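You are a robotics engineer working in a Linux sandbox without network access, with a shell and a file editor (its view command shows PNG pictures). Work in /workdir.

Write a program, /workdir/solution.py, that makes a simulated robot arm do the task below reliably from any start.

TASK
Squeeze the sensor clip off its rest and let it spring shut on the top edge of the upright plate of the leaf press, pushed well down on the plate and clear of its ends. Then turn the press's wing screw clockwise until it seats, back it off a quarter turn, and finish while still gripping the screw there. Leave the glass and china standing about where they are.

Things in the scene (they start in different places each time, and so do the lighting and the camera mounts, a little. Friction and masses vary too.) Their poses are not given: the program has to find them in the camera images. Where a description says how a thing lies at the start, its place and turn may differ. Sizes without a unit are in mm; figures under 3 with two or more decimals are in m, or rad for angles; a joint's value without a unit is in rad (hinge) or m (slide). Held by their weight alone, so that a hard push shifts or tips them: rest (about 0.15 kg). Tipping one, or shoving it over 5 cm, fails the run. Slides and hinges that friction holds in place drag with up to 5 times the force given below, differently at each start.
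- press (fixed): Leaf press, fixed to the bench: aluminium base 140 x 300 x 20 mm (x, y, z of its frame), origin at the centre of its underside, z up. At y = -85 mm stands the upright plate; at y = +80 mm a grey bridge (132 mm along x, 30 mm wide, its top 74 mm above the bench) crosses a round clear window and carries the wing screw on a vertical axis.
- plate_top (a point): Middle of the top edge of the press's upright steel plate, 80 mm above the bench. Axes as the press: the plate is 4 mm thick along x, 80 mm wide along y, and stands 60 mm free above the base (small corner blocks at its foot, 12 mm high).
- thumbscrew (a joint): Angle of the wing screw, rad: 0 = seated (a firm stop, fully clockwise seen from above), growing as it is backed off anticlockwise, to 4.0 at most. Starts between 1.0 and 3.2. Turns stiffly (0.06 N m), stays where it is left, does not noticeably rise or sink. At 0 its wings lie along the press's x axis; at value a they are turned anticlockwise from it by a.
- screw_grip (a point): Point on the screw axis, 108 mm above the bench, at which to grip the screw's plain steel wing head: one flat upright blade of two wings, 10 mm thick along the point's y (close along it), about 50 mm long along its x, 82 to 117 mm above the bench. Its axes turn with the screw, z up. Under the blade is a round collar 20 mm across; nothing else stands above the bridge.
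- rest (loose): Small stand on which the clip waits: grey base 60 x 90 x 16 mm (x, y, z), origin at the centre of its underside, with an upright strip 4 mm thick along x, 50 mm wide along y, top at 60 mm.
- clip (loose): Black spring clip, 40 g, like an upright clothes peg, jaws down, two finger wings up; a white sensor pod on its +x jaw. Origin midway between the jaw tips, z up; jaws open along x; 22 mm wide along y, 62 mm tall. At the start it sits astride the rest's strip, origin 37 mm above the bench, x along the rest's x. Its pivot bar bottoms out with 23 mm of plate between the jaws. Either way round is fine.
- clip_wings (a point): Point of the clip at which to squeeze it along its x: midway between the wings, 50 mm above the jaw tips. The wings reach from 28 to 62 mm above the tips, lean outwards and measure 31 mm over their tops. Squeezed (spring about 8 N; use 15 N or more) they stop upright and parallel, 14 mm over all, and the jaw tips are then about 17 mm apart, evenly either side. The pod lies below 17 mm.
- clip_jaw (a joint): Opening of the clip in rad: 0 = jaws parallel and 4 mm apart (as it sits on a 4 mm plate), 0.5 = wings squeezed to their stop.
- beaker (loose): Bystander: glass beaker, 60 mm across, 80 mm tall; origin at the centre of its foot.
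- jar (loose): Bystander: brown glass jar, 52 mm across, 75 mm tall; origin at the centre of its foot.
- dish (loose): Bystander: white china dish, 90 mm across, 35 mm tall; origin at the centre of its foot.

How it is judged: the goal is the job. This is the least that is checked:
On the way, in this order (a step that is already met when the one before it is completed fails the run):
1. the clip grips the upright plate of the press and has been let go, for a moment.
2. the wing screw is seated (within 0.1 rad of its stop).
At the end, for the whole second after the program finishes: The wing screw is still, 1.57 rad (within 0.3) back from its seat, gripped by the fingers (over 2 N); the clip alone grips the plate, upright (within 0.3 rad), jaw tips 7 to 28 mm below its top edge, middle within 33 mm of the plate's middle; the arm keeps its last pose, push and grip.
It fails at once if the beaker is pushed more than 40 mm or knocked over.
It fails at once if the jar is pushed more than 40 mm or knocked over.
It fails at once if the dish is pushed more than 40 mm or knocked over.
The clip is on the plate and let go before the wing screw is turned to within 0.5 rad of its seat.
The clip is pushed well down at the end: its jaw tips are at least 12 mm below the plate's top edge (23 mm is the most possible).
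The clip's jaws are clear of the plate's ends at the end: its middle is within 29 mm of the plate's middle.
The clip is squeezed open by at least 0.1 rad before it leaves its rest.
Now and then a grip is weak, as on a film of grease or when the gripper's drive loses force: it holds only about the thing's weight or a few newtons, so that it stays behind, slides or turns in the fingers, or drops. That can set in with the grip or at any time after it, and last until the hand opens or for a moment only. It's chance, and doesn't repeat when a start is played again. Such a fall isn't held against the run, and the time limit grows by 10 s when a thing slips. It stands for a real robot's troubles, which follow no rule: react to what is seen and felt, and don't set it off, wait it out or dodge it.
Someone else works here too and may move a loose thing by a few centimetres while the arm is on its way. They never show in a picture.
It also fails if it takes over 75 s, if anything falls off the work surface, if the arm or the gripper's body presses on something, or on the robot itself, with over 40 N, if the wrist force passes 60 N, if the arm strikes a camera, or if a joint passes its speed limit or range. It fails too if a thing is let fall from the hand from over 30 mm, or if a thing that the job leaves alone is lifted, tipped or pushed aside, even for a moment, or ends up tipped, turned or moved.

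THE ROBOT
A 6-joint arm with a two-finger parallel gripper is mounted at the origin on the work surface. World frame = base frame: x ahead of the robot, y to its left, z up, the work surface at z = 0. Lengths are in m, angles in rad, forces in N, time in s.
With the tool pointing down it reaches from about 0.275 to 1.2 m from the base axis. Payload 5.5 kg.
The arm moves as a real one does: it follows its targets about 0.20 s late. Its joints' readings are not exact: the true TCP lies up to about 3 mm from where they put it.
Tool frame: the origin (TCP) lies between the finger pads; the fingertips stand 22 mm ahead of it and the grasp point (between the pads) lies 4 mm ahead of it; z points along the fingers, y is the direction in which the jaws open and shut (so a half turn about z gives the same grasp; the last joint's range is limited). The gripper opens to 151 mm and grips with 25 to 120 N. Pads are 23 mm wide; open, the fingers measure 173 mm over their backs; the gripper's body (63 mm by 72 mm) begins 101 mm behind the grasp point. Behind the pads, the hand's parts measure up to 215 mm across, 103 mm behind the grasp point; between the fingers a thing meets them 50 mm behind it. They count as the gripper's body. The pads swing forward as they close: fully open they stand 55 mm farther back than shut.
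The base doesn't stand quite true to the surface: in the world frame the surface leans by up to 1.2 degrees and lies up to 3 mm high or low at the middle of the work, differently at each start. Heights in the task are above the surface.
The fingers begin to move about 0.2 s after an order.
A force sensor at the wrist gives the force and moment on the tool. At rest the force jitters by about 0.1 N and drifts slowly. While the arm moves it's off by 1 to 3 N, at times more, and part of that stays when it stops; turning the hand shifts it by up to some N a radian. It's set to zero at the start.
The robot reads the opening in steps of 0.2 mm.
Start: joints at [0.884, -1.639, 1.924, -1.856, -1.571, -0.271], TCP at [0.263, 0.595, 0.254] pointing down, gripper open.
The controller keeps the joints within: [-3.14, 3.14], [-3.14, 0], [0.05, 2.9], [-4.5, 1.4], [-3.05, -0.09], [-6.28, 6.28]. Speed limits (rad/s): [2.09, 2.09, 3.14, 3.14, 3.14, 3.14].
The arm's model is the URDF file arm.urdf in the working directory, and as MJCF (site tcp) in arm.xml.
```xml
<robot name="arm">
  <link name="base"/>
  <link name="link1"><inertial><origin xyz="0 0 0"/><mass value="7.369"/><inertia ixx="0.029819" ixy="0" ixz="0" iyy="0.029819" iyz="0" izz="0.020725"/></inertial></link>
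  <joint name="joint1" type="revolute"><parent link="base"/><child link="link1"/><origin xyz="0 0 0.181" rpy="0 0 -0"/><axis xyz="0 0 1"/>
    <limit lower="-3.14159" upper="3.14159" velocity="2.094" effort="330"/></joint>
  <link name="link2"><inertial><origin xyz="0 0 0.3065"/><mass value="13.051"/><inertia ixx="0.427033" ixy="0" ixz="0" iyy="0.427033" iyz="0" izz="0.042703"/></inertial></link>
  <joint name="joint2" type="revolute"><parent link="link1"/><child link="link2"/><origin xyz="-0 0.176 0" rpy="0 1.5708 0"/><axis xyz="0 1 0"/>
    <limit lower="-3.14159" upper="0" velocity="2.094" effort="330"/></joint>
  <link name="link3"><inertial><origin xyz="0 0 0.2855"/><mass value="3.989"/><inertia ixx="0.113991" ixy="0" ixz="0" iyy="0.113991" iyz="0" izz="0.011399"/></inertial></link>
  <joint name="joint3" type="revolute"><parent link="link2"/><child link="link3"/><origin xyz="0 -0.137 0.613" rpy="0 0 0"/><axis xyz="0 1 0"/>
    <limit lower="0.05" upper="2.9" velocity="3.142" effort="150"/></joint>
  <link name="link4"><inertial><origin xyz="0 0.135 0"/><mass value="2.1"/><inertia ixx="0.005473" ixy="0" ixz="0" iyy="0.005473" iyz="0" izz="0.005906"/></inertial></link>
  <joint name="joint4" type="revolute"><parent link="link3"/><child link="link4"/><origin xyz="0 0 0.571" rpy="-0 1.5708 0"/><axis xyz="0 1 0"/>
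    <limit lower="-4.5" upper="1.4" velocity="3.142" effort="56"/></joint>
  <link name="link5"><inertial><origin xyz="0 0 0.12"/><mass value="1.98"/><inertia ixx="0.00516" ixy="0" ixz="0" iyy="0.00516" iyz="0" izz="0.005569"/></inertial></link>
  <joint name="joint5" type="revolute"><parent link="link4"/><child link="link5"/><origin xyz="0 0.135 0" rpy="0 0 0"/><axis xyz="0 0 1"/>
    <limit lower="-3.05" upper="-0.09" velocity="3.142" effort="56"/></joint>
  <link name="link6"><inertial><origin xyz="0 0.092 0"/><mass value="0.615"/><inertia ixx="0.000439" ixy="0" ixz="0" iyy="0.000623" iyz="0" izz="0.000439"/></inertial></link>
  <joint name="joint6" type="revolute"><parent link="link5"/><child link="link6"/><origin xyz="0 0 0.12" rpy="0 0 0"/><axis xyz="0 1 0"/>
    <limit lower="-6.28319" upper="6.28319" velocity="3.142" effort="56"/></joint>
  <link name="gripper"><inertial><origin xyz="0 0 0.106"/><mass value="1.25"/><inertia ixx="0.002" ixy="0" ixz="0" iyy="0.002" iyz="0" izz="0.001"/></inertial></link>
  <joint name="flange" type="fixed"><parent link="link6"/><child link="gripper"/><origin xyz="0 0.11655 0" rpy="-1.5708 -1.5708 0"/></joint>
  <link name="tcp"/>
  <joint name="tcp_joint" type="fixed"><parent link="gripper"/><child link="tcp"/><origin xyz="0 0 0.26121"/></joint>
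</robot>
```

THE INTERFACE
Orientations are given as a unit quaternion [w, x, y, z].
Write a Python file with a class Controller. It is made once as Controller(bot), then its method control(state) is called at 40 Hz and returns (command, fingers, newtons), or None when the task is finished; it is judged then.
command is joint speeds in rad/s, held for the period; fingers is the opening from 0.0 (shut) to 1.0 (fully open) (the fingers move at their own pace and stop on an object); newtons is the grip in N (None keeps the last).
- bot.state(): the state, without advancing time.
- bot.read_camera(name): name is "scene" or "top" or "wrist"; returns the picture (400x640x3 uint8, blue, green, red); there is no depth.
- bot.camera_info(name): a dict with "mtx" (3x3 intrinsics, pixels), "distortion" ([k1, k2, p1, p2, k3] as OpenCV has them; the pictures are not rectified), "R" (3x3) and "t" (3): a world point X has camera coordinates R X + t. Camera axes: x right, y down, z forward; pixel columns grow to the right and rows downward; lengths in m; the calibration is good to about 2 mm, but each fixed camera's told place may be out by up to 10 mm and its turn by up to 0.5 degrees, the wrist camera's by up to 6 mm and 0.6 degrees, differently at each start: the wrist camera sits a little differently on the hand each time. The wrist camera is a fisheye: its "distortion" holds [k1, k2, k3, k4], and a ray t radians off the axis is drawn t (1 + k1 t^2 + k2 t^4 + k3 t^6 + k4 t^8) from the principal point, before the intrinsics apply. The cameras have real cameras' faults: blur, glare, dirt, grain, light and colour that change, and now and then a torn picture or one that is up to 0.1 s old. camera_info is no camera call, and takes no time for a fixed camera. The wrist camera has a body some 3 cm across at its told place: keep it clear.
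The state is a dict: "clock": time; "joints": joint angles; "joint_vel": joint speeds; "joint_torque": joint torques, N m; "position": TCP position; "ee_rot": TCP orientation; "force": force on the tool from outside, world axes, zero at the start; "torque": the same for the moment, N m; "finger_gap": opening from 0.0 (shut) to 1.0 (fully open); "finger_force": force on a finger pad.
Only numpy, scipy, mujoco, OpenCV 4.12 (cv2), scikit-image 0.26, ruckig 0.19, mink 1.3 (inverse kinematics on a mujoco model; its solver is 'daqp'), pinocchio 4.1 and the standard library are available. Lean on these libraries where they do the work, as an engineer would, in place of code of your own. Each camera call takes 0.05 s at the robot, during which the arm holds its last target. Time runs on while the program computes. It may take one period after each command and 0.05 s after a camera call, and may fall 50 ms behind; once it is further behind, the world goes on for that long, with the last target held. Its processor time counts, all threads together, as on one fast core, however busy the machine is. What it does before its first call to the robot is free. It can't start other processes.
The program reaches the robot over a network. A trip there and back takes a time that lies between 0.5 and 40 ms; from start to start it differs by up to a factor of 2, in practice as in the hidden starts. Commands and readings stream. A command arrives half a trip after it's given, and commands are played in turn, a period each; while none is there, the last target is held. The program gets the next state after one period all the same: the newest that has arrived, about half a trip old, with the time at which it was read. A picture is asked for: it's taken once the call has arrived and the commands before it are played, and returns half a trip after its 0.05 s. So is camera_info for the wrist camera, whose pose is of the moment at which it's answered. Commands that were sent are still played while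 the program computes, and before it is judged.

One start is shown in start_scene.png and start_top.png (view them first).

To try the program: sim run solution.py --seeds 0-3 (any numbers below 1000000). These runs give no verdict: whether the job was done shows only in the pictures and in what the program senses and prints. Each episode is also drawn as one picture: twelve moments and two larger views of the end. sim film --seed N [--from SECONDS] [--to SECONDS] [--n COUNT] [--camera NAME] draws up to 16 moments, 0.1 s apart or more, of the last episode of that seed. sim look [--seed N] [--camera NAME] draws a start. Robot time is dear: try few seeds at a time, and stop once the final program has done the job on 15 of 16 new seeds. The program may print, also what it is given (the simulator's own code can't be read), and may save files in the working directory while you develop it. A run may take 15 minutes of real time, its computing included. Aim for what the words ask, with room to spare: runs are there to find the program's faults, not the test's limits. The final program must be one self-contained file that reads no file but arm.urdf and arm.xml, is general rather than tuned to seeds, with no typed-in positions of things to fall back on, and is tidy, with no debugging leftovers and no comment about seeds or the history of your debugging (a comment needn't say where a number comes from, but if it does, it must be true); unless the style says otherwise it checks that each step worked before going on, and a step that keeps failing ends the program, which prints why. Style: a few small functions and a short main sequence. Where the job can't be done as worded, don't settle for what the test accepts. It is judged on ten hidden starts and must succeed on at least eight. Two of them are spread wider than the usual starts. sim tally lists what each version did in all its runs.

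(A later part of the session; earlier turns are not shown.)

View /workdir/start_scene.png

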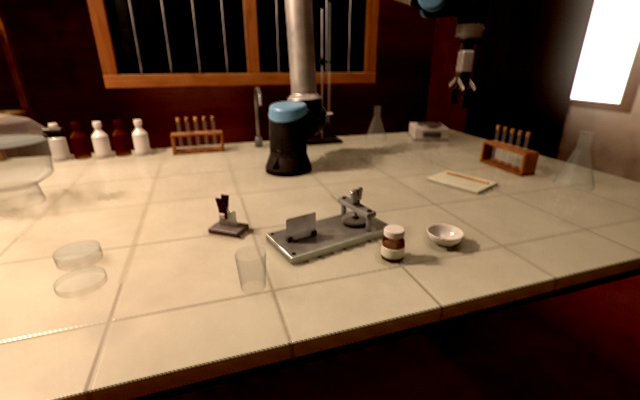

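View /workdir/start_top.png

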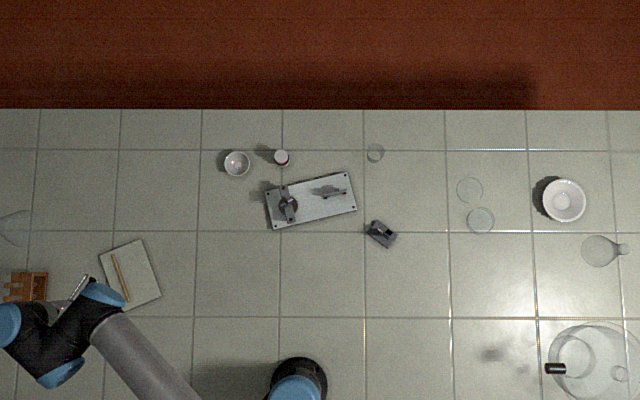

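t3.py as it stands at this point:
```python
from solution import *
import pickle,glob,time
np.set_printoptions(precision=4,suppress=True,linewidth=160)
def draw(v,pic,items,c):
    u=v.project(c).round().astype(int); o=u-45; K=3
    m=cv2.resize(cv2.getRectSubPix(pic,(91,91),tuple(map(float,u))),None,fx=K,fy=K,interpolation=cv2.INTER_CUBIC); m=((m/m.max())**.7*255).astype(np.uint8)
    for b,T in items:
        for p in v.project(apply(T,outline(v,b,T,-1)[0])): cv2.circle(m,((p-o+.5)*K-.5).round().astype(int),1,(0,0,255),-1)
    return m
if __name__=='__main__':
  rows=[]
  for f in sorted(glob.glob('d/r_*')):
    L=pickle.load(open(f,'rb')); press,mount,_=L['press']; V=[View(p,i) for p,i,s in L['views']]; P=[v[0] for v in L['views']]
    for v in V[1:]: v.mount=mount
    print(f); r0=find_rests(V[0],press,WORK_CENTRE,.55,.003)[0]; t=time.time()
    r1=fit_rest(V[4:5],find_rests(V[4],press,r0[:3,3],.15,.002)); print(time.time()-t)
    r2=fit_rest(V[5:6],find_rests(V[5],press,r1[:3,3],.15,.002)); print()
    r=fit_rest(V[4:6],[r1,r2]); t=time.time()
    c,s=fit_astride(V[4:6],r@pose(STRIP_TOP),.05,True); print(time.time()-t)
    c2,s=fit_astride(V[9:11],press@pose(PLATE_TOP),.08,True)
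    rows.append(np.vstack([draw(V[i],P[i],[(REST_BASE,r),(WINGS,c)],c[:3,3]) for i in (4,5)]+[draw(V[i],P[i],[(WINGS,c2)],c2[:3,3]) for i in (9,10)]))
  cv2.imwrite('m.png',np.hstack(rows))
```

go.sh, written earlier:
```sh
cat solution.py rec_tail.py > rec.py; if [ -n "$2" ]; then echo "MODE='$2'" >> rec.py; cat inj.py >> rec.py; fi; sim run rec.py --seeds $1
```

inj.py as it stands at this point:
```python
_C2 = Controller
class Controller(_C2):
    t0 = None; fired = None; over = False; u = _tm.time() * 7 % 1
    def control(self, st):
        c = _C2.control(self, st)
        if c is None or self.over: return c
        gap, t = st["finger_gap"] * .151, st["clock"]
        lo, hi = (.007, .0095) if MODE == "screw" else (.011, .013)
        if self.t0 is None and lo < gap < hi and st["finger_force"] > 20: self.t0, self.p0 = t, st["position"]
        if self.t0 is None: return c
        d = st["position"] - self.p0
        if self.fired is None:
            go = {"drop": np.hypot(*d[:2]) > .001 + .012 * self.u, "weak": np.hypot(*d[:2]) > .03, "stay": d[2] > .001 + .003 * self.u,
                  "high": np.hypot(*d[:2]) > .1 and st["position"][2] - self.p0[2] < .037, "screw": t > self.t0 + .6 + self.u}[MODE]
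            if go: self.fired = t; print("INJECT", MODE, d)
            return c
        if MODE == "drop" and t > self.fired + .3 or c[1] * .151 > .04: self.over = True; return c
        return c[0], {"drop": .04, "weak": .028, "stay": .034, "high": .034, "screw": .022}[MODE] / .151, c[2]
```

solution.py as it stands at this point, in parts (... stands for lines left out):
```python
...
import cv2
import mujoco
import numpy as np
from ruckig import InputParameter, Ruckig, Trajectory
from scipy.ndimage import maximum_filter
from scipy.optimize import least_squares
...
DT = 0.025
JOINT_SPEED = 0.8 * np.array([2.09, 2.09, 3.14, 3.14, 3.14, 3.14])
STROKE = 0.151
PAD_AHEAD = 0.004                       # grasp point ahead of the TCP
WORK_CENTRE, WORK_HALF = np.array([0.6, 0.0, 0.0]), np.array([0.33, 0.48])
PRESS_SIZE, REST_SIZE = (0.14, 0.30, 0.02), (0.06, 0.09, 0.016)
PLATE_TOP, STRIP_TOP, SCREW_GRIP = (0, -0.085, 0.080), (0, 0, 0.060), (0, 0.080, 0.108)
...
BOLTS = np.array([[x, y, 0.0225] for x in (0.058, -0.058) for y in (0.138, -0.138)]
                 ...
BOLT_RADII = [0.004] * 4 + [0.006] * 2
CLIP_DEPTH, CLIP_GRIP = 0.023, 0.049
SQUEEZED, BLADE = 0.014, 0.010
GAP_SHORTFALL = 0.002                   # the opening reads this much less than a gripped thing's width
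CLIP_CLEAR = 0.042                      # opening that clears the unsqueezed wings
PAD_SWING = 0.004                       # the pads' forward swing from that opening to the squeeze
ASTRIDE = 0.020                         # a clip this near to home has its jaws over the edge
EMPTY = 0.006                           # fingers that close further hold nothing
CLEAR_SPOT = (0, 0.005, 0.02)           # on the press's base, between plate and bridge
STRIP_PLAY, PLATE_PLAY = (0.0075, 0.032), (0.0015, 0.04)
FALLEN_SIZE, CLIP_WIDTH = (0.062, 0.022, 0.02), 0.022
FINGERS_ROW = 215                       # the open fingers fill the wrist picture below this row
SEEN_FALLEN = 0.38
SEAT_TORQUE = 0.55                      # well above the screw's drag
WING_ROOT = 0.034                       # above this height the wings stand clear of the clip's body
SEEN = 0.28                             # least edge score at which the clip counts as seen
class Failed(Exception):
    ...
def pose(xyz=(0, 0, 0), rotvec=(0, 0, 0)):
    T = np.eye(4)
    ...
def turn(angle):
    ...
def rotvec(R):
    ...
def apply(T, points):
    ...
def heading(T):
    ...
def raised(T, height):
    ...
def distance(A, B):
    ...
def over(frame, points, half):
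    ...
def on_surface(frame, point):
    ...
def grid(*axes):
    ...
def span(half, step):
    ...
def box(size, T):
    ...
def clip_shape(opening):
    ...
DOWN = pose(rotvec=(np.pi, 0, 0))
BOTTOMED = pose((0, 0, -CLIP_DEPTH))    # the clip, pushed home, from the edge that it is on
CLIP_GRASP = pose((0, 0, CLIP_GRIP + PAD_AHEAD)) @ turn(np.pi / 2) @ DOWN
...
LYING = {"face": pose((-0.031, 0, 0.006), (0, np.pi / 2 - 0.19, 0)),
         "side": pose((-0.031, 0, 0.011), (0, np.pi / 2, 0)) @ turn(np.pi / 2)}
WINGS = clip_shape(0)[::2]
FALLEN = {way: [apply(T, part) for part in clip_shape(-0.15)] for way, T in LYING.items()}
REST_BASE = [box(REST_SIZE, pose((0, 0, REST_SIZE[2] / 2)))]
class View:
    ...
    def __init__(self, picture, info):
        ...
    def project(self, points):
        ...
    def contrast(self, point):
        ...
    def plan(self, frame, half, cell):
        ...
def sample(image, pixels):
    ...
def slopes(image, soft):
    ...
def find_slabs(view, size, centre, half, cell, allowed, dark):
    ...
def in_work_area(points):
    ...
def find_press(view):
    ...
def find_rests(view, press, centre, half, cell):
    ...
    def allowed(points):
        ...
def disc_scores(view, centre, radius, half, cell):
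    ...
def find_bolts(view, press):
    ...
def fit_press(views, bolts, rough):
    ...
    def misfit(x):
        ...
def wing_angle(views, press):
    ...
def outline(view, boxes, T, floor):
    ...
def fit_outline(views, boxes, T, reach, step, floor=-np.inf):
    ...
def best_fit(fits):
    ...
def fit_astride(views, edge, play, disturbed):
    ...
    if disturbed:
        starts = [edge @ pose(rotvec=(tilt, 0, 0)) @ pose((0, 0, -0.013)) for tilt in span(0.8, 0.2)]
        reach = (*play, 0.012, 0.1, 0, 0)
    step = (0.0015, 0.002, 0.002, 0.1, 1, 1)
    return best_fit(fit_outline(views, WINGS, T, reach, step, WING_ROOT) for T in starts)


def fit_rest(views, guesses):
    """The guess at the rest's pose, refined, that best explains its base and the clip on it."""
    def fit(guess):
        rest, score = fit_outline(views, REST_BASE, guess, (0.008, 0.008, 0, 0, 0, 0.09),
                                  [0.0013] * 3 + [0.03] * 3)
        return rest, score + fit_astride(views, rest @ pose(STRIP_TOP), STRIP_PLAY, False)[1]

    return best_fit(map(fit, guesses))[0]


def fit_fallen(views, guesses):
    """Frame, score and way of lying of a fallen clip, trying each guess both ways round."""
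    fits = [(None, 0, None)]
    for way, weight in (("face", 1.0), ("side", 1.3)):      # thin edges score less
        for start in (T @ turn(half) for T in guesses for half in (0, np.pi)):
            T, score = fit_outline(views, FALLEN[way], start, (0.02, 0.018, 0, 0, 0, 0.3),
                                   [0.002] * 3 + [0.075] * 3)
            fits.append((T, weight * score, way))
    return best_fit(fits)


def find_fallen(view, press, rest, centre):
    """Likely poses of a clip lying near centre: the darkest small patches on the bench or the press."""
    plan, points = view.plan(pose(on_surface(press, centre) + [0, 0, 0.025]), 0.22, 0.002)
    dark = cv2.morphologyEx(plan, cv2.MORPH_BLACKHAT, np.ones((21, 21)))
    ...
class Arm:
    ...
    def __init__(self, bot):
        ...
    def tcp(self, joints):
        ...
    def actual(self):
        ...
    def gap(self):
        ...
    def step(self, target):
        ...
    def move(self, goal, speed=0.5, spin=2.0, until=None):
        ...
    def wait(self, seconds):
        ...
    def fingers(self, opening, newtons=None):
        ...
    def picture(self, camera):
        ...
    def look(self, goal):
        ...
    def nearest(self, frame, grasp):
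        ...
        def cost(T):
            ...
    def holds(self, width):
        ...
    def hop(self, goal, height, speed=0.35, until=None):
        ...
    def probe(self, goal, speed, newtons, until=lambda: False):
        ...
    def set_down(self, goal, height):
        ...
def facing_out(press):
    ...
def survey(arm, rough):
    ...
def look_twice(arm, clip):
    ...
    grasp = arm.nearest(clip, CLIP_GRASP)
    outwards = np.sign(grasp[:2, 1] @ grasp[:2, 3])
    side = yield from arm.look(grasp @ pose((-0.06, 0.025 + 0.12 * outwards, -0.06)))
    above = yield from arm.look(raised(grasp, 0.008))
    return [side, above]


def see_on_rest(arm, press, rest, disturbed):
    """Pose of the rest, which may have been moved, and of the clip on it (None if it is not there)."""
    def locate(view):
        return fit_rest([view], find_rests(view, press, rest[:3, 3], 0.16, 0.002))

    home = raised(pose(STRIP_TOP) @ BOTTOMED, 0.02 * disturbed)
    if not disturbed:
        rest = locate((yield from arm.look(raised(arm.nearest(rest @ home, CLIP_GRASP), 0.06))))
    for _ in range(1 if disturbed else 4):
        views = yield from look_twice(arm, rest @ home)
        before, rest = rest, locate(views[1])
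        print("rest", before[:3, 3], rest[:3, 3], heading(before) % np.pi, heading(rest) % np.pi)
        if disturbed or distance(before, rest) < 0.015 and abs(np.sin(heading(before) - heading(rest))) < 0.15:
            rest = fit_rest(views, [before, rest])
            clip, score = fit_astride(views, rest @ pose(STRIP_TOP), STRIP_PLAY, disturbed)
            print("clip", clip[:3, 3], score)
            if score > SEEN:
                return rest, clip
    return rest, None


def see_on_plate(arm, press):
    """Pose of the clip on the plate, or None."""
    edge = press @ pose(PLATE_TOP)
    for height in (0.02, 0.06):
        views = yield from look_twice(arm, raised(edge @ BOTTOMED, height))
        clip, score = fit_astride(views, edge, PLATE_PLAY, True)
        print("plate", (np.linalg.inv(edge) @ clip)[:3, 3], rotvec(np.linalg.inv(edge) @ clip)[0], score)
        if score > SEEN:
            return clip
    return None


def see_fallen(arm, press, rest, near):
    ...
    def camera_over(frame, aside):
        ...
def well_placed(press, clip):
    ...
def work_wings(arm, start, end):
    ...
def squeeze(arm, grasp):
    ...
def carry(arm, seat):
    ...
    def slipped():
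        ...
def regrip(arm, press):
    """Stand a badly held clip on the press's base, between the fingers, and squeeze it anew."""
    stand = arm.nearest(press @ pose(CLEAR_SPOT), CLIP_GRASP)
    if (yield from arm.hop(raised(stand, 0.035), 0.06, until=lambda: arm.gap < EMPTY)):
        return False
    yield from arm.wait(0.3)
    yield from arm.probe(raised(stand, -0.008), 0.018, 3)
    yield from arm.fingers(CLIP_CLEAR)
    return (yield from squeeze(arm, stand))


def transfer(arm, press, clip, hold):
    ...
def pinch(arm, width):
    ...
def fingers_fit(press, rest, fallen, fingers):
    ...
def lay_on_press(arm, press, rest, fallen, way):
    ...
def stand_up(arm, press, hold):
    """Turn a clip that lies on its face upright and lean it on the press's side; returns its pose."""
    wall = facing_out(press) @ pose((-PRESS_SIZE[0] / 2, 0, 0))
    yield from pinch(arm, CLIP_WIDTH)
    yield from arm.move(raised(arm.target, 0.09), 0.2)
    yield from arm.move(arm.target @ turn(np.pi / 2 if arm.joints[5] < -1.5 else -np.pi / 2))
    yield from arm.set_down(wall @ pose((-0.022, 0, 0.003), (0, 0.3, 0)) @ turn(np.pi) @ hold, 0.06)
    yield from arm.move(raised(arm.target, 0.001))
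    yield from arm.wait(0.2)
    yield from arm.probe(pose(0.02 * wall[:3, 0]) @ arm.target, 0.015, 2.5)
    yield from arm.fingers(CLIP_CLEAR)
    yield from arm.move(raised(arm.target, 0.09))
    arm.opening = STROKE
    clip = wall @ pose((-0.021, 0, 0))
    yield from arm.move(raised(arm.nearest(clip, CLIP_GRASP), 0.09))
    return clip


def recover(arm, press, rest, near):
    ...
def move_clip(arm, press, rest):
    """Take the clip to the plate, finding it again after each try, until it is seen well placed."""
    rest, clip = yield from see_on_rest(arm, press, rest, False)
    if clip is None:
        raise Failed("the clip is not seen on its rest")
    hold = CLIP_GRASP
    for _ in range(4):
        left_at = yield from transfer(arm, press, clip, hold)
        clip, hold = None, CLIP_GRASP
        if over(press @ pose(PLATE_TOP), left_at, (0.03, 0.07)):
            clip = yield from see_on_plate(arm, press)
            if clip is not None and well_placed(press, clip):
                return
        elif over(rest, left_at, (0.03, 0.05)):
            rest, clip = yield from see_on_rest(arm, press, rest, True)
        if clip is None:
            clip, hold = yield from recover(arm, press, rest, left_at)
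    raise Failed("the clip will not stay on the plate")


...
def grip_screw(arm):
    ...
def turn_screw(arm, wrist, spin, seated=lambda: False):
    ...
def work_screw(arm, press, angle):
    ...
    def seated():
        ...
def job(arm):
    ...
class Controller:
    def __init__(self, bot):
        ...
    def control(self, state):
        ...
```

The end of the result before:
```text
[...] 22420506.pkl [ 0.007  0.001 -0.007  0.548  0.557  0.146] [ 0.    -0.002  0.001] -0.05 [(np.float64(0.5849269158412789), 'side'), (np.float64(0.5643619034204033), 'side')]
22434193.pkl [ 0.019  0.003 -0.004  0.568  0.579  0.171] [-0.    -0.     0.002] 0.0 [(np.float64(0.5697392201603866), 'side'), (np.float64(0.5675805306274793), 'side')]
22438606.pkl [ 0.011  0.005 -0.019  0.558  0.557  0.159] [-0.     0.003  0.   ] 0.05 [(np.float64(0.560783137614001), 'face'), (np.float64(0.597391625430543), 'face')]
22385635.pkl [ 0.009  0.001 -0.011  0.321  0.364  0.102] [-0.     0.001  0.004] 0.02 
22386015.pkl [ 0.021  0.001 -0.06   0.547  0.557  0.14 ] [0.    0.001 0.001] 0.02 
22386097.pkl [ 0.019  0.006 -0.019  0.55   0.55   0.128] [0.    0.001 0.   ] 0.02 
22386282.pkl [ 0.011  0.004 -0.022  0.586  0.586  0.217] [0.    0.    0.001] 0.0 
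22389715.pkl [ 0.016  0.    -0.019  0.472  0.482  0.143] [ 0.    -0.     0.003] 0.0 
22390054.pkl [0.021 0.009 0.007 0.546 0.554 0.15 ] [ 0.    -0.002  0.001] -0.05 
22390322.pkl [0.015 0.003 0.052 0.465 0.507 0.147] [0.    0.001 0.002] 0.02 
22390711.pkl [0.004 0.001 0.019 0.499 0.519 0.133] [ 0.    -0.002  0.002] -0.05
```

```bash
cd /workdir; mkdir -p ok2; mv d/r_* ok2; sed -i 's/st\["position"\]\[2\] - self.p0\[2\] < .037/st["position"][2] - self.p0[2] < .035/' inj.py; sh go.sh 31 high; sh go.sh 32 stay; sh go.sh 33-35 drop
```

```text
seed 31: ran (25.86 s, 0.98 s of it while the program computed)
  peaks (forces smoothed over 0.04 s; joint_speed as a share of its limit): {'wrist_N': 2.14, 'joint_speed': 0.69}
  printed:
    [8.0] press [ 0.5418  0.0276 -0.0023] [ 0.0055 -0.0181 -0.021 ] 0.1140 [6, 6, 6] 2.4086 0.1446
    [14.0] rest [ 0.5792 -0.2663 -0.0028] [ 0.5812 -0.2484 -0.0032] 2.1309 3.0927
    [17.3] rest [ 0.5812 -0.2484 -0.0032] [ 0.6393 -0.4116 -0.003 ] 3.0927 1.6686
    [20.8] rest [ 0.6393 -0.4116 -0.003 ] [ 0.5743 -0.2608 -0.0029] 1.6686 2.9688
    [24.3] rest [ 0.5743 -0.2608 -0.0029] [ 0.4091 -0.2867 -0.0032] 2.9688 1.2927
    [24.3] stopped: the clip is not seen on its rest
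    log d/r_22502711.pkl
seed 31 drawn, picture: /workdir/pics/film_33_31.png
1 run
seed 32: ran (46.23 s, 1.64 s of it while the program computed)
  peaks (forces smoothed over 0.04 s; joint_speed as a share of its limit): {'wrist_N': 13.6, 'joint_speed': 0.62}
  printed:
    [7.7] press [ 0.5183  0.1693 -0.0017] [-0.0019 -0.0061 -0.129 ] 0.0900 [6, 5, 6] 2.0246 0.1339
    [14.0] rest [ 0.4925 -0.2811 -0.0009] [ 0.4925 -0.2816 -0.0008] 0.0564 0.0639
    [14.0] clip [ 0.4928 -0.2858  0.0361] 0.5244
    [16.7] grip 0.0120 29.8445 [ 1.3971 -0.5607  8.1185]
    [17.1] INJECT stay [-0.0008  0.0009  0.0031]
    [17.3] the clip slipped 0.0134 9.0828 [ 0.4928 -0.2858  0.1051]
    [21.7] rest [ 0.4925 -0.2823 -0.0009] [ 0.4928 -0.2813 -0.0008] 0.0639 0.0564
    [21.7] clip [ 0.4925 -0.2832  0.0554] 0.5479
    [24.8] grip 0.0117 31.0633 [-0.2113 -0.0707 -0.6135]
    [30.3] seat [ 0.0002 -0.      0.0032] 0.0117
    [34.6] plate [-0.     -0.0026 -0.0203] -0.0500 0.5684
    [38.5] screw grip 0.0082 [-6.5886 -1.82   10.0663]
    [42.2] seated 0.0053
    [44.9] end 1.5706 0.0082 [-5.008  -1.76    8.6242]
    log d/r_22507501.pkl
seed 32 drawn, picture: /workdir/pics/film_34_32.png
1 run
seed 33: ran (62.92 s, 2.17 s of it while the program computed)
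  peaks (forces smoothed over 0.04 s; joint_speed as a share of its limit): {'wrist_N': 18.59, 'joint_speed': 0.74}
  printed:
    [8.2] press [ 0.6007 -0.0044 -0.0029] [-0.0071  0.0158 -0.1767] 0.1048 [6, 6, 6] 3.0369 0.1324
    [14.2] rest [ 0.4623 -0.2126  0.0005] [ 0.4625 -0.2131  0.0005] 0.2631 0.2706
    [14.2] clip [ 0.4655 -0.2157  0.0375] 0.5040
    [16.9] grip 0.0120 29.5339 [ 0.4867 -0.4922  7.2542]
    [18.6] INJECT drop [0.0001 0.0015 0.0659]
    [18.9] the clip slipped 0.0134 8.8754 [ 0.4895 -0.1912  0.1618]
    [21.7] fallen? [ 0.5436 -0.2165 -0.0007] -1.9734 0.5821
    [23.7] fallen [ 0.5435 -0.2144 -0.0007] -1.9734 0.6204 side
    [31.2] pinch 0.0115 [ 0.3474 -0.1048  3.9856]
    [39.3] grip 0.0113 30.3963 [ 0.0835  0.1165 -0.5484]
    [45.3] seat [ 0.0001 -0.0001  0.0059] 0.0113
    [49.7] plate [ 0.0004  0.0012 -0.0188] -0.0250 0.5304
    [54.0] screw grip 0.0082 [-5.0281 -1.9575  8.1414]
    [58.9] seated 0.0173
    [61.6] end 1.5705 0.0082 [-5.7154 -1.5134  8.8468]
    log d/r_22514532.pkl
seed 34: ran (62.48 s, 2.01 s of it while the program computed)
  peaks (forces smoothed over 0.04 s; joint_speed as a share of its limit): {'wrist_N': 39.23, 'joint_speed': 0.78}
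  printed:
    [7.9] press [ 0.4758  0.1089 -0.0026] [0.0061 0.005  0.1106] 0.1023 [6, 6, 6] 2.4784 0.1469
    [14.2] rest [ 0.5258 -0.3665 -0.0057] [ 0.5263 -0.3672 -0.0056] 0.2931 0.2931
    [14.2] clip [ 0.5299 -0.3702  0.0313] 0.4433
    [17.0] grip 0.0120 29.7563 [ 0.9199 -0.5497  6.0508]
    [18.9] INJECT drop [-0.0019  0.0133  0.0719]
    [19.2] the clip slipped 0.0158 3.6066 [ 0.5212 -0.2858  0.1611]
    [22.0] fallen? [ 0.5084 -0.1249 -0.0041] 1.8289 0.6029
    [23.9] fallen [ 0.5083 -0.1264 -0.0041] 1.8476 0.5718 side
    [31.4] pinch 0.0113 [0.4119 0.3836 4.6463]
    [39.6] grip 0.0111 30.5973 [ 0.0821  0.1454 -0.3851]
    [45.7] seat [0.0002 0.     0.0088] 0.0111
    [50.1] plate [-0.0004 -0.003  -0.019 ] 0.0000 0.5317
    [54.1] screw grip 0.0082 [-2.4365  1.8081  6.8155]
    [58.5] seated 0.0163
    [61.2] end 1.5706 0.0081 [2.518  4.9305 1.7486]
    log d/r_22514286.pkl
seed 35: stopped at 44.62 s: the arm or the gripper's body pressed on something with over 40 N (gripper body on press_c1) (44.62 s, 1.62 s of it while the program computed)
  peaks (forces smoothed over 0.04 s; joint_speed as a share of its limit): {'wrist_N': 44.47, 'joint_speed': 0.69}
  printed:
    [8.1] press [ 0.4838 -0.0531 -0.0004] [0.0107 0.0052 0.3133] 0.1341 [6, 6, 6] 1.7104 0.1220
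    [13.3] rest [ 0.5187 -0.3902 -0.004 ] [ 0.5237 -0.3935 -0.0039] 0.5184 0.4284
    [13.3] clip [ 0.5139 -0.3883  0.033 ] 0.5155
    [16.2] grip 0.0120 29.7099 [ 0.4299 -0.4689  6.2284]
    [18.1] INJECT drop [-0.0006  0.0111  0.0718]
    [18.4] the clip slipped 0.0134 8.8388 [ 0.5137 -0.3171  0.1628]
    [21.2] fallen? [ 0.5636 -0.2326 -0.0027] 0.6872 0.5231
    [23.6] fallen [ 0.5629 -0.2325 -0.0027] 0.6685 0.5777 face
    [31.0] pinch 0.0206 [-0.7593  0.2489  3.3428]
    [37.7] pinch 0.0204 [0.1156 0.1129 1.0606]
seed 33 drawn, picture: /workdir/pics/film_37_33.png
seed 34 drawn, picture: /workdir/pics/film_37_34.png
seed 35 drawn, picture: /workdir/pics/film_37_35.png
3 run
```

```bash
cd /workdir; python - <<'E'
import pickle,cv2,numpy as np
L=pickle.load(open('d/r_22502711.pkl','rb'))
V=[v[0] for v in L['views']]
cv2.imwrite('m.png',np.vstack([np.hstack([V[0],V[4]]),np.hstack(V[5:7])]))
E
sim film --seed 35 --from 41.5 --to 44.6 --n 8 --camera wrist
```

View /workdir/m.png

View /workdir/pics/film_37_35.png

```text
picture: /workdir/pics/part_3_35.png
```

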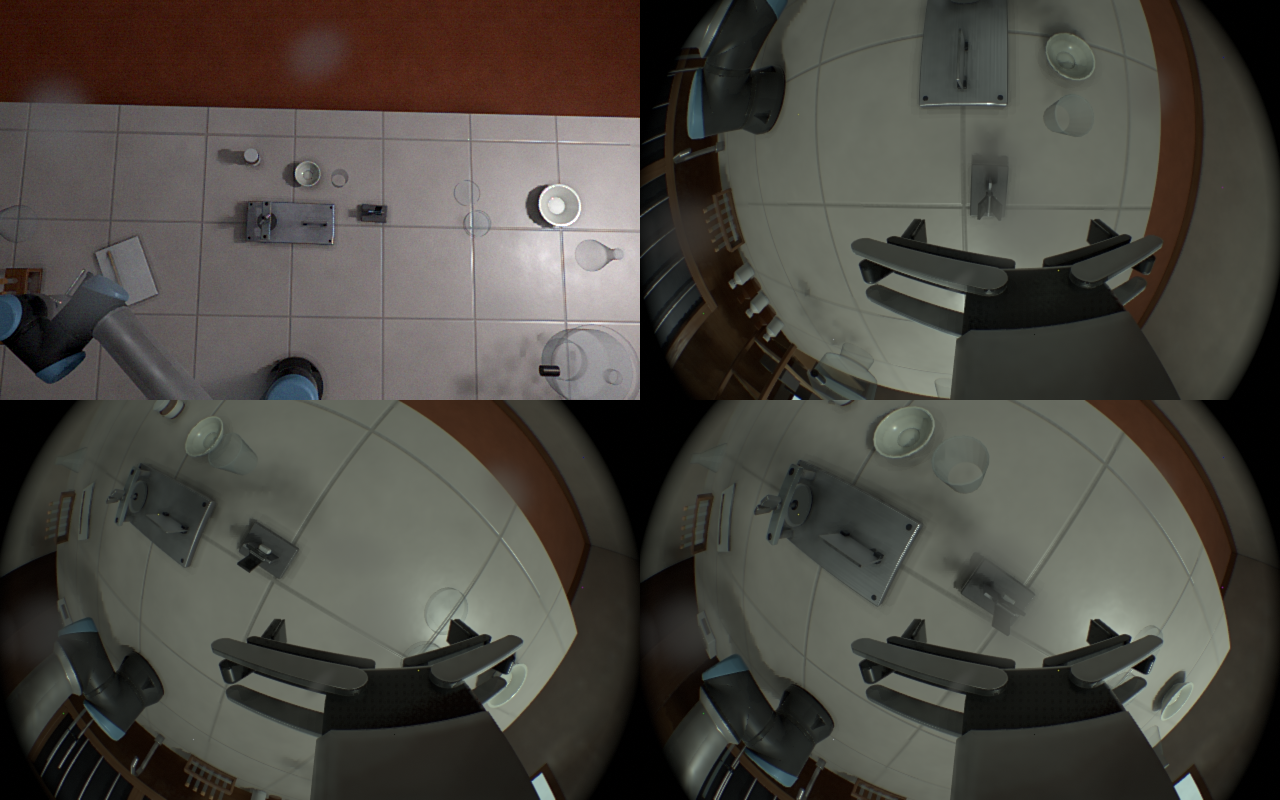

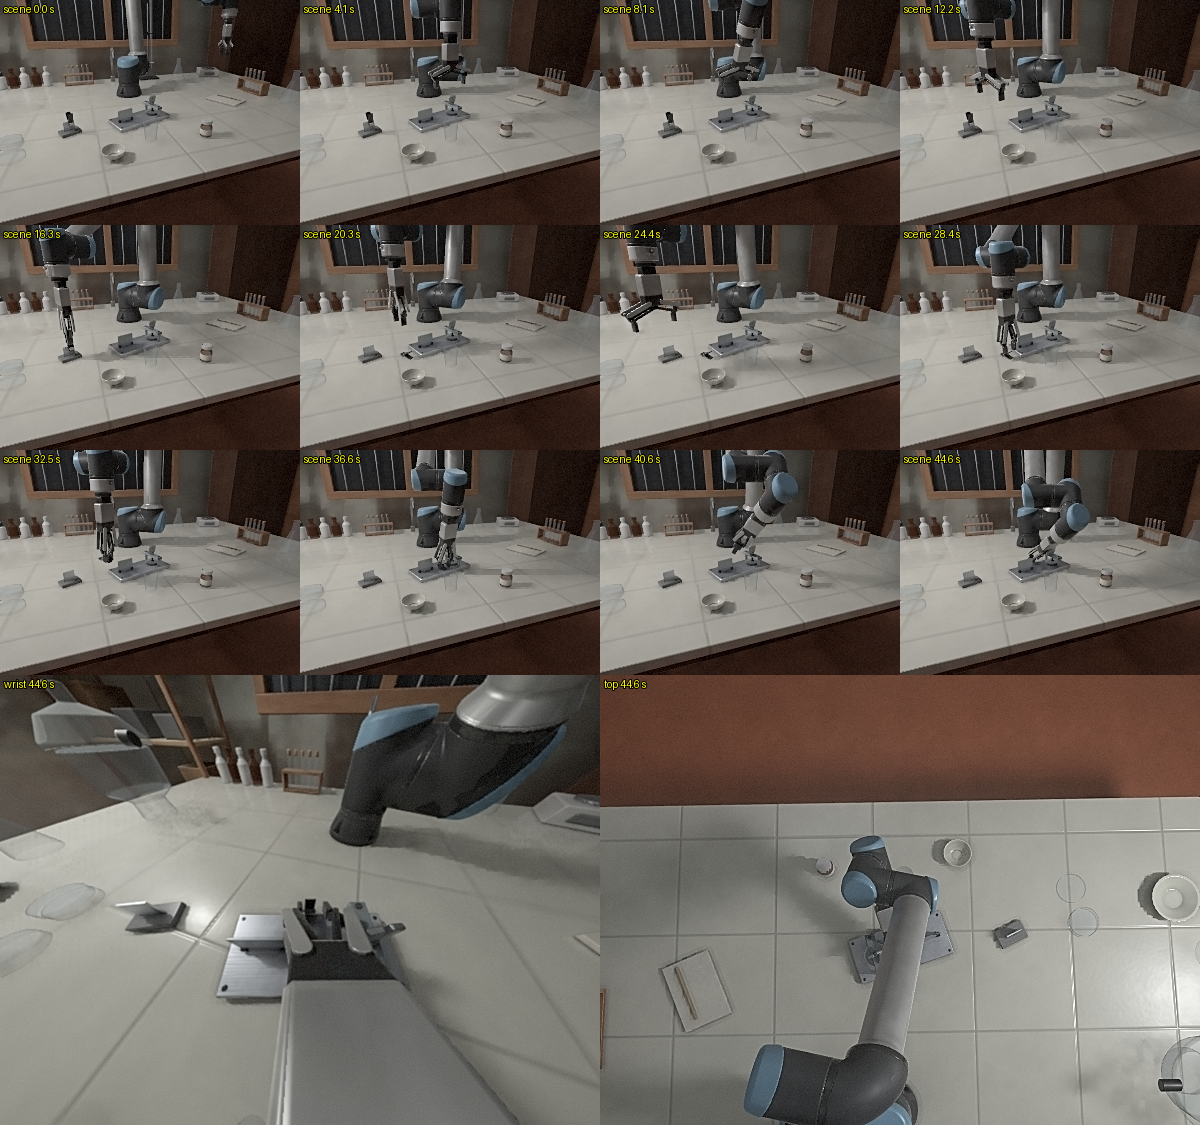

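```bash
cd /workdir; cat > t11.py <<'E'
import solution as S, pickle,glob,numpy as np,time
from solution import *
np.set_printoptions(precision=3,suppress=True,linewidth=200)
def one(views,g,reach=.008):
    rest,s=fit_outline(views,REST_BASE,g,(reach,reach,0,0,0,.12),[.002]*3+[.04]*3); c,s2=fit_astride(views,rest@pose(STRIP_TOP),STRIP_PLAY,False); return rest,s+s2,s,s2,c
for f in sorted(glob.glob('d/r_*')+glob.glob('ok1/r_*')+glob.glob('ok2/r_*')+glob.glob('drops/r_223*')+glob.glob('old/r_*')):
    L=pickle.load(open(f,'rb')); press,mount,_=L['press']; V=[View(p,i) for p,i,s in L['views']]
    for v in V[1:]: v.mount=mount
    r0=find_rests(V[0],press,WORK_CENTRE,.55,.003)[0]; W=V[4:6] if 'old' in f else V[4:7]; t=time.time()
    G=[r0]+[g for v in W for g in find_rests(v,press,r0[:3,3],.15,.002)[:3]]
    F=sorted([one(W,g,.02) for g in G],key=lambda x:-x[1]); b=F[0]; t=time.time()-t
    wrong=[x[1] for x in F if distance(x[4],b[4])>.005 or abs(np.sin(heading(x[0])-heading(b[0])))>.15]
    print(f[-12:-4],'%.2f'%t,np.array([*b[2:4],b[1],max(wrong,default=0)]),'right',len(F)-len(wrong),'of',len(F),'top',distance(one(W,r0,.02)[4],b[4])<.005,np.array([fit_outline([v],WINGS,b[4],[0]*6,[1]*6,WING_ROOT)[1] for v in W]),round(np.sin(heading(b[0])-heading(r0)),2))
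E
python t11.py
```

```text
22502711 1.21 [0.404 0.508 0.912 0.491] right 4 of 10 top True [0.526 0.562 0.419] -0.04
22507501 0.74 [0.448 0.59  1.039 0.463] right 4 of 10 top True [0.701 0.383 0.675] -0.05
22514286 0.71 [0.397 0.489 0.886 0.463] right 4 of 10 top True [0.575 0.372 0.529] -0.01
22514532 0.68 [0.446 0.562 1.008 0.393] right 4 of 10 top True [0.687 0.341 0.658] 0.07
22373343 0.71 [0.396 0.58  0.976 0.402] right 4 of 10 top True [0.624 0.426 0.687] -0.02
22373435 0.78 [0.37  0.545 0.915 0.372] right 4 of 10 top True [0.614 0.385 0.643] 0.04
22373535 0.68 [0.418 0.55  0.968 0.426] right 4 of 10 top True [0.638 0.428 0.6  ] 0.0
22373582 0.79 [0.342 0.459 0.801 0.444] right 4 of 10 top True [0.554 0.344 0.486] 0.01
22375815 0.73 [0.329 0.397 0.725 0.376] right 4 of 10 top True [0.47  0.255 0.461] 0.0
22385635 0.75 [0.405 0.301 0.706 0.703] right 3 of 10 top False [0.274 0.317 0.322] 0.02
22386015 0.72 [0.325 0.602 0.927 0.484] right 4 of 10 top True [0.688 0.415 0.683] 0.02
22386097 0.69 [0.361 0.607 0.967 0.906] right 3 of 10 top False [0.715 0.366 0.718] -0.04
22386282 0.75 [0.335 0.6   0.936 0.438] right 4 of 10 top True [0.642 0.485 0.67 ] -0.0
22389715 0.77 [0.487 0.51  0.997 0.485] right 4 of 10 top True [0.564 0.406 0.577] -0.01
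22390054 0.67 [0.431 0.582 1.013 0.419] right 4 of 9 top True [0.654 0.396 0.692] 0.07
22390322 0.70 [0.339 0.504 0.843 0.406] right 4 of 10 top True [0.612 0.379 0.529] 0.02
22390711 0.73 [0.327 0.523 0.849 0.654] right 4 of 10 top True [0.617 0.373 0.581] 0.06
22420506 0.70 [0.408 0.586 0.994 0.405] right 4 of 10 top True [0.656 0.41  0.688] 0.02
22434193 0.74 [0.363 0.613 0.975 0.31 ] right 4 of 10 top True [0.672 0.395 0.723] -0.07
22438606 0.73 [0.363 0.59  0.954 0.841] right 3 of 10 top False [0.649 0.451 0.661] -0.04
22451524 0.77 [0.369 0.605 0.974 0.305] right 4 of 10 top True [0.669 0.398 0.722] -0.05
22456653 1.04 [0.371 0.432 0.803 0.511] right 3 of 10 top True [0.5   0.314 0.485] 0.04
22461224 1.03 [0.28  0.475 0.755 0.392] right 4 of 10 top True [0.517 0.395 0.512] -0.12
22466341 0.86 [0.298 0.537 0.836 0.828] right 3 of 10 top False [0.656 0.269 0.663] 0.06
22471587 0.94 [0.411 0.609 1.02  0.474] right 4 of 10 top True [0.702 0.405 0.707] -0.02
22332737 0.44 [0.323 0.488 0.811 0.755] right 1 of 7 top False [0.316 0.654] 0.06
22340004 0.46 [0.359 0.46  0.819 0.451] right 3 of 7 top True [0.383 0.537] 0.03
22340358 0.40 [0.378 0.462 0.839 0.476] right 3 of 7 top True [0.33  0.583] 0.02
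22340376 0.66 [0.336 0.547 0.883 0.439] right 3 of 7 top True [0.467 0.647] 0.01
22340632 0.38 [0.323 0.463 0.786 0.387] right 3 of 7 top True [0.366 0.563] -0.02
22343445 0.34 [0.256 0.529 0.785 0.406] right 3 of 7 top True [0.417 0.635] 0.07
22343898 0.34 [0.333 0.548 0.881 0.469] right 3 of 6 top True [0.432 0.661] 0.05
```

```bash
cd /workdir; cat > t12.py <<'E'
exec(open('t11.py').read().split('for f in')[0])
from t3 import draw
rows=[]
for f in ('ok1/r_22385635.pkl','ok2/r_22466341.pkl','drops/r_22375815.pkl'):
    L=pickle.load(open(f,'rb')); press,mount,_=L['press']; V=[View(p,i) for p,i,s in L['views']]
    for v in V[1:]: v.mount=mount
    r0=find_rests(V[0],press,WORK_CENTRE,.55,.003)[0]; W=V[4:7]
    G=[r0]+[g for v in W for g in find_rests(v,press,r0[:3,3],.15,.002)[:3]]
    F=sorted([one(W,g,.02) for g in G],key=lambda x:-x[1])
    for b in F[:4]: print(b[0][:3,3],heading(b[0])%np.pi,b[2:4],b[4][:3,3])
    rows.append(np.hstack([draw(V[i],L['views'][i][0],[(REST_BASE,b[0]),(WINGS,b[4])],b[4][:3,3]) for b in (F[0],F[3]) for i in (4,5,6)]))
cv2.imwrite('m.png',np.vstack(rows))
E
python t12.py
```

View /workdir/m.png

```text
[ 0.5437 -0.3606 -0.0089] 3.05879298751753 (np.float64(0.40513484766634733), np.float64(0.300932254538422)) [ 0.5466 -0.3523  0.0281]
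[ 0.5436 -0.3596 -0.0038] 3.066872898470133 (np.float64(0.3846752318430031), np.float64(0.3183560322346281)) [ 0.5465 -0.3517  0.0332]
[ 0.5433 -0.3606 -0.0089] 3.05879298751753 (np.float64(0.3953048110010532), np.float64(0.30028952267600584)) [ 0.5466 -0.3523  0.0281]
[ 0.5433 -0.3605 -0.0089] 3.0601928205536613 (np.float64(0.3940428532048734), np.float64(0.300916379335178)) [ 0.5466 -0.3522  0.0281]
[ 0.4071 -0.3529  0.0052] 2.6817938223368714 (np.float64(0.29837403790564887), np.float64(0.5372910342614178)) [ 0.406  -0.3702  0.0422]
[ 0.4071 -0.353   0.0052] 2.6831936553730036 (np.float64(0.29352810235977217), np.float64(0.5392039767700719)) [ 0.4057 -0.3702  0.0422]
[ 0.4098 -0.3555 -0.002 ] 2.6679938779914942 (np.float64(0.3029243474931722), np.float64(0.52529464774502)) [ 0.4055 -0.3729  0.035 ]
[ 0.4109 -0.3551  0.0052] 2.5703939893007397 (np.float64(0.2936750174894378), np.float64(0.4897264567391303)) [ 0.406  -0.3704  0.0422]
[ 0.419  -0.1687 -0.0025] 0.41887902047863906 (np.float64(0.3287550522548897), np.float64(0.3966401227816736)) [ 0.4182 -0.1734  0.0345]
[ 0.4189 -0.1687 -0.0027] 0.4197988312529216 (np.float64(0.33046517457912833), np.float64(0.39366258479624616)) [ 0.4184 -0.1739  0.0343]
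[ 0.4189 -0.1687 -0.0027] 0.4197988312529216 (np.float64(0.32888581004861467), np.float64(0.39366258479624616)) [ 0.4184 -0.1739  0.0343]
[ 0.4179 -0.1697 -0.0027] 0.4769991651806583 (np.float64(0.32845989541037385), np.float64(0.36981093024453726)) [ 0.4165 -0.1744  0.0343]
```

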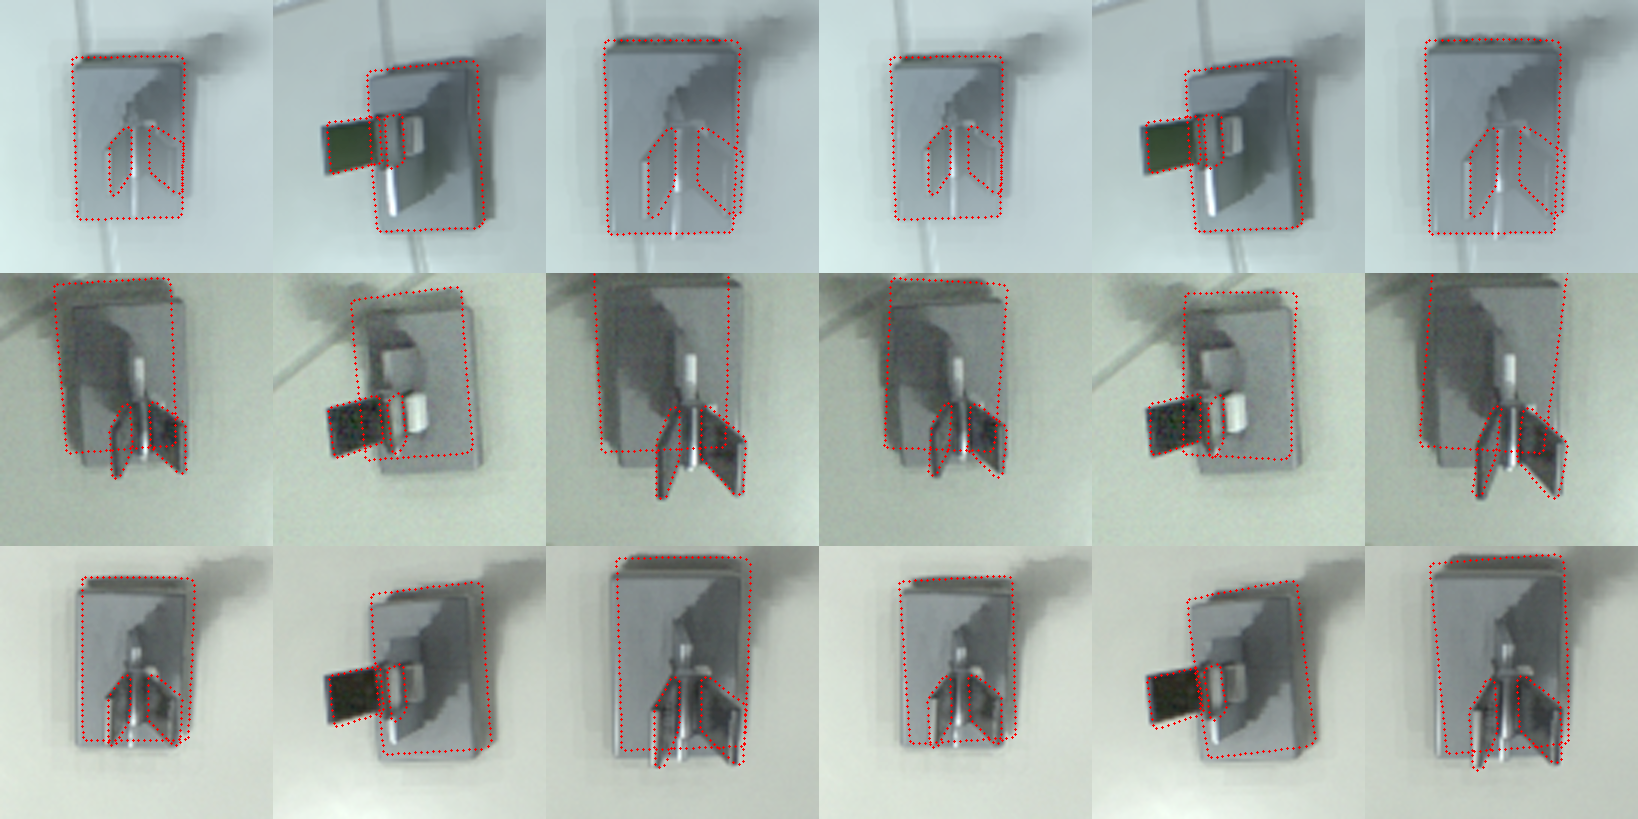

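```bash
cd /workdir; python - <<'E'
s=open('solution.py').read()
def rep(a,b):
    global s
    assert a in s,a
    s=s.replace(a,b)
a=s.index('def fit_rest'); b=s.index('def fit_fallen')
s=s[:a]+'''def fit_rest(views, guesses):
    """The rest's pose, its score and the clip's pose on it, from the guess that fits best."""
    def fit(guess):
        rest, score = fit_outline(views, REST_BASE, guess, (0.02, 0.02, 0, 0, 0, 0.12),
                                  [0.002] * 3 + [0.04] * 3)
        clip, clip_score = fit_astride(views, rest @ pose(STRIP_TOP), STRIP_PLAY, False)
        return rest, (score + clip_score) / 2, clip

    return best_fit(map(fit, guesses))


def has_moved(view, rest, clip, guesses):
    """Whether a picture shows the rest and its clip much better somewhere else."""
    _, score, there = fit_rest([view], [rest, *guesses])
    here = [fit_outline([view], boxes, T, [0.002] * 2 + [0] * 4, [0.001] * 6, floor)[1]
            for boxes, T, floor in ((REST_BASE, rest, -np.inf), (WINGS, clip, WING_ROOT))]
    return distance(there, clip) > 0.008 and score > 1.2 * np.mean(here)


'''+s[b:]
a=s.index('def see_on_rest'); b=s.index('def see_on_plate')
s=s[:a]+'''def see_on_rest(arm, press, rest, disturbed):
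    """Pose of the rest, which may have been moved, and of the clip on it (None if it is not there)."""
    for attempt in range(1 if disturbed else 4):
        rest = pose(on_surface(press, rest[:3, 3]), (0, 0, heading(rest)))
        place = raised(rest @ pose(STRIP_TOP) @ BOTTOMED, 0.02 * disturbed + 0.01 * attempt)
        views = [(yield from arm.look(arm.nearest(place, CLIP_GRASP) @ pose((-0.04, 0.02, -0.06))))]
        views += yield from look_twice(arm, place)
        guesses = [find_rests(view, press, rest[:3, 3], 0.15, 0.002) for view in views]
        found, score, clip = fit_rest(views, sum(guesses, [rest]))
        print("rest", rest[:3, 3], found[:3, 3], clip[:3, 3], score)
        if disturbed:
            clip, score = fit_astride(views, found @ pose(STRIP_TOP), STRIP_PLAY, True)
            print("clip", clip[:3, 3], score)
            return (found, clip) if score > SEEN else (rest, None)
        if score > SEEN and not has_moved(views[-1], found, clip, guesses[-1]):
            return found, clip
    raise Failed("the clip is not seen on its rest")


'''+s[b:]
rep('''    if clip is None:
        raise Failed("the clip is not seen on its rest")
    hold''','''    hold''')
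rep("found[:4]","found[:3]")
rep("(0.0075, 0.032)","(0.0105, 0.032)")
rep("wall = facing_out(press) @ pose((-PRESS_SIZE[0] / 2, 0, 0))","wall = press @ pose((0, CLEAR_SPOT[1], 0))\n    wall = facing_out(wall) @ pose((-PRESS_SIZE[0] / 2, 0, 0))")
rep('''    yield from arm.fingers(CLIP_CLEAR)
    yield from arm.move(raised(arm.target, 0.09))
    arm.opening = STROKE''','''    yield from arm.fingers(CLIP_WIDTH + 0.005)      # any wider and the hand would brush the plate
    yield from arm.move(raised(arm.target, 0.09))
    arm.opening = STROKE''')
open('solution.py','w').write(s)
E
cat > t13.py <<'E'
from solution import *
import pickle,glob,time
np.set_printoptions(precision=3,suppress=True,linewidth=200); rng=np.random.default_rng(0)
for f in sorted(glob.glob('d/r_*')+glob.glob('ok1/r_*')+glob.glob('ok2/r_*')):
    L=pickle.load(open(f,'rb')); press,mount,_=L['press']; V=[View(p,i) for p,i,s in L['views']]
    for v in V[1:]: v.mount=mount
    r0=find_rests(V[0],press,WORK_CENTRE,.55,.003)[0]; r0=pose(on_surface(press,r0[:3,3]),(0,0,heading(r0))); W=V[4:7]; out=[]; T0=[v.told for v in W]
    for n,d in ((0,0),(2,.02),(2,.04),(1,.03)):
        a=rng.uniform(0,6.3)
        for i,v in enumerate(W): v.told=T0[i]@pose((d*np.cos(a),d*np.sin(a),0)) if i<n else T0[i]
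        G=[find_rests(v,press,r0[:3,3],.15,.002) for v in W]; r,s,c=fit_rest(W,sum(G,[r0]))
        if n==0: c0=c
        out.append('%.2f %s err %2.0f'%(s,'ACCEPT' if s>SEEN and not has_moved(W[-1],r,c,G[-1]) else 'again ',distance(c,c0)*1000))
    print(f[-12:-4],' | '.join(out))
E
python t13.py
```

```text
22502711 0.45 ACCEPT err  0 | 0.34 again  err 20 | 0.31 again  err 40 | 0.27 again  err  0
22507501 0.52 ACCEPT err  0 | 0.32 again  err 20 | 0.29 again  err 40 | 0.34 ACCEPT err  0
22514286 0.44 ACCEPT err  0 | 0.31 again  err 20 | 0.32 again  err 40 | 0.27 again  err  0
22514532 0.50 ACCEPT err  0 | 0.36 again  err 21 | 0.31 again  err 40 | 0.32 ACCEPT err  1
22385635 0.35 ACCEPT err  0 | 0.25 again  err 18 | 0.22 again  err 40 | 0.25 again  err  0
22386015 0.46 ACCEPT err  0 | 0.31 again  err 20 | 0.33 again  err 40 | 0.29 ACCEPT err  0
22386097 0.49 ACCEPT err  0 | 0.33 again  err 20 | 0.32 again  err 40 | 0.30 ACCEPT err  0
22386282 0.47 ACCEPT err  0 | 0.31 again  err 20 | 0.30 again  err 40 | 0.33 ACCEPT err  0
22389715 0.49 ACCEPT err  0 | 0.36 again  err 20 | 0.29 again  err 40 | 0.36 ACCEPT err  1
22390054 0.51 ACCEPT err  0 | 0.37 again  err 20 | 0.29 again  err 40 | 0.34 ACCEPT err  0
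22390322 0.42 ACCEPT err  0 | 0.32 again  err 19 | 0.29 again  err 40 | 0.28 ACCEPT err  1
22390711 0.42 ACCEPT err  0 | 0.31 again  err 20 | 0.30 again  err 40 | 0.30 ACCEPT err  0
22420506 0.50 ACCEPT err  0 | 0.31 again  err 20 | 0.32 again  err 40 | 0.37 ACCEPT err  0
22434193 0.49 ACCEPT err  0 | 0.33 again  err 20 | 0.29 again  err 40 | 0.34 ACCEPT err  1
22438606 0.48 ACCEPT err  0 | 0.31 again  err 20 | 0.32 again  err 40 | 0.32 ACCEPT err  0
22451524 0.49 ACCEPT err  0 | 0.31 again  err 19 | 0.31 again  err 40 | 0.32 ACCEPT err  0
22456653 0.40 ACCEPT err  0 | 0.31 again  err 20 | 0.26 again  err 41 | 0.26 again  err  1
22461224 0.38 ACCEPT err  0 | 0.28 again  err 20 | 0.27 again  err 40 | 0.30 ACCEPT err  1
22466341 0.42 ACCEPT err  0 | 0.28 again  err 21 | 0.24 again  err 40 | 0.26 again  err  0
22471587 0.51 ACCEPT err  0 | 0.33 again  err 20 | 0.31 again  err 40 | 0.34 ACCEPT err  0
```

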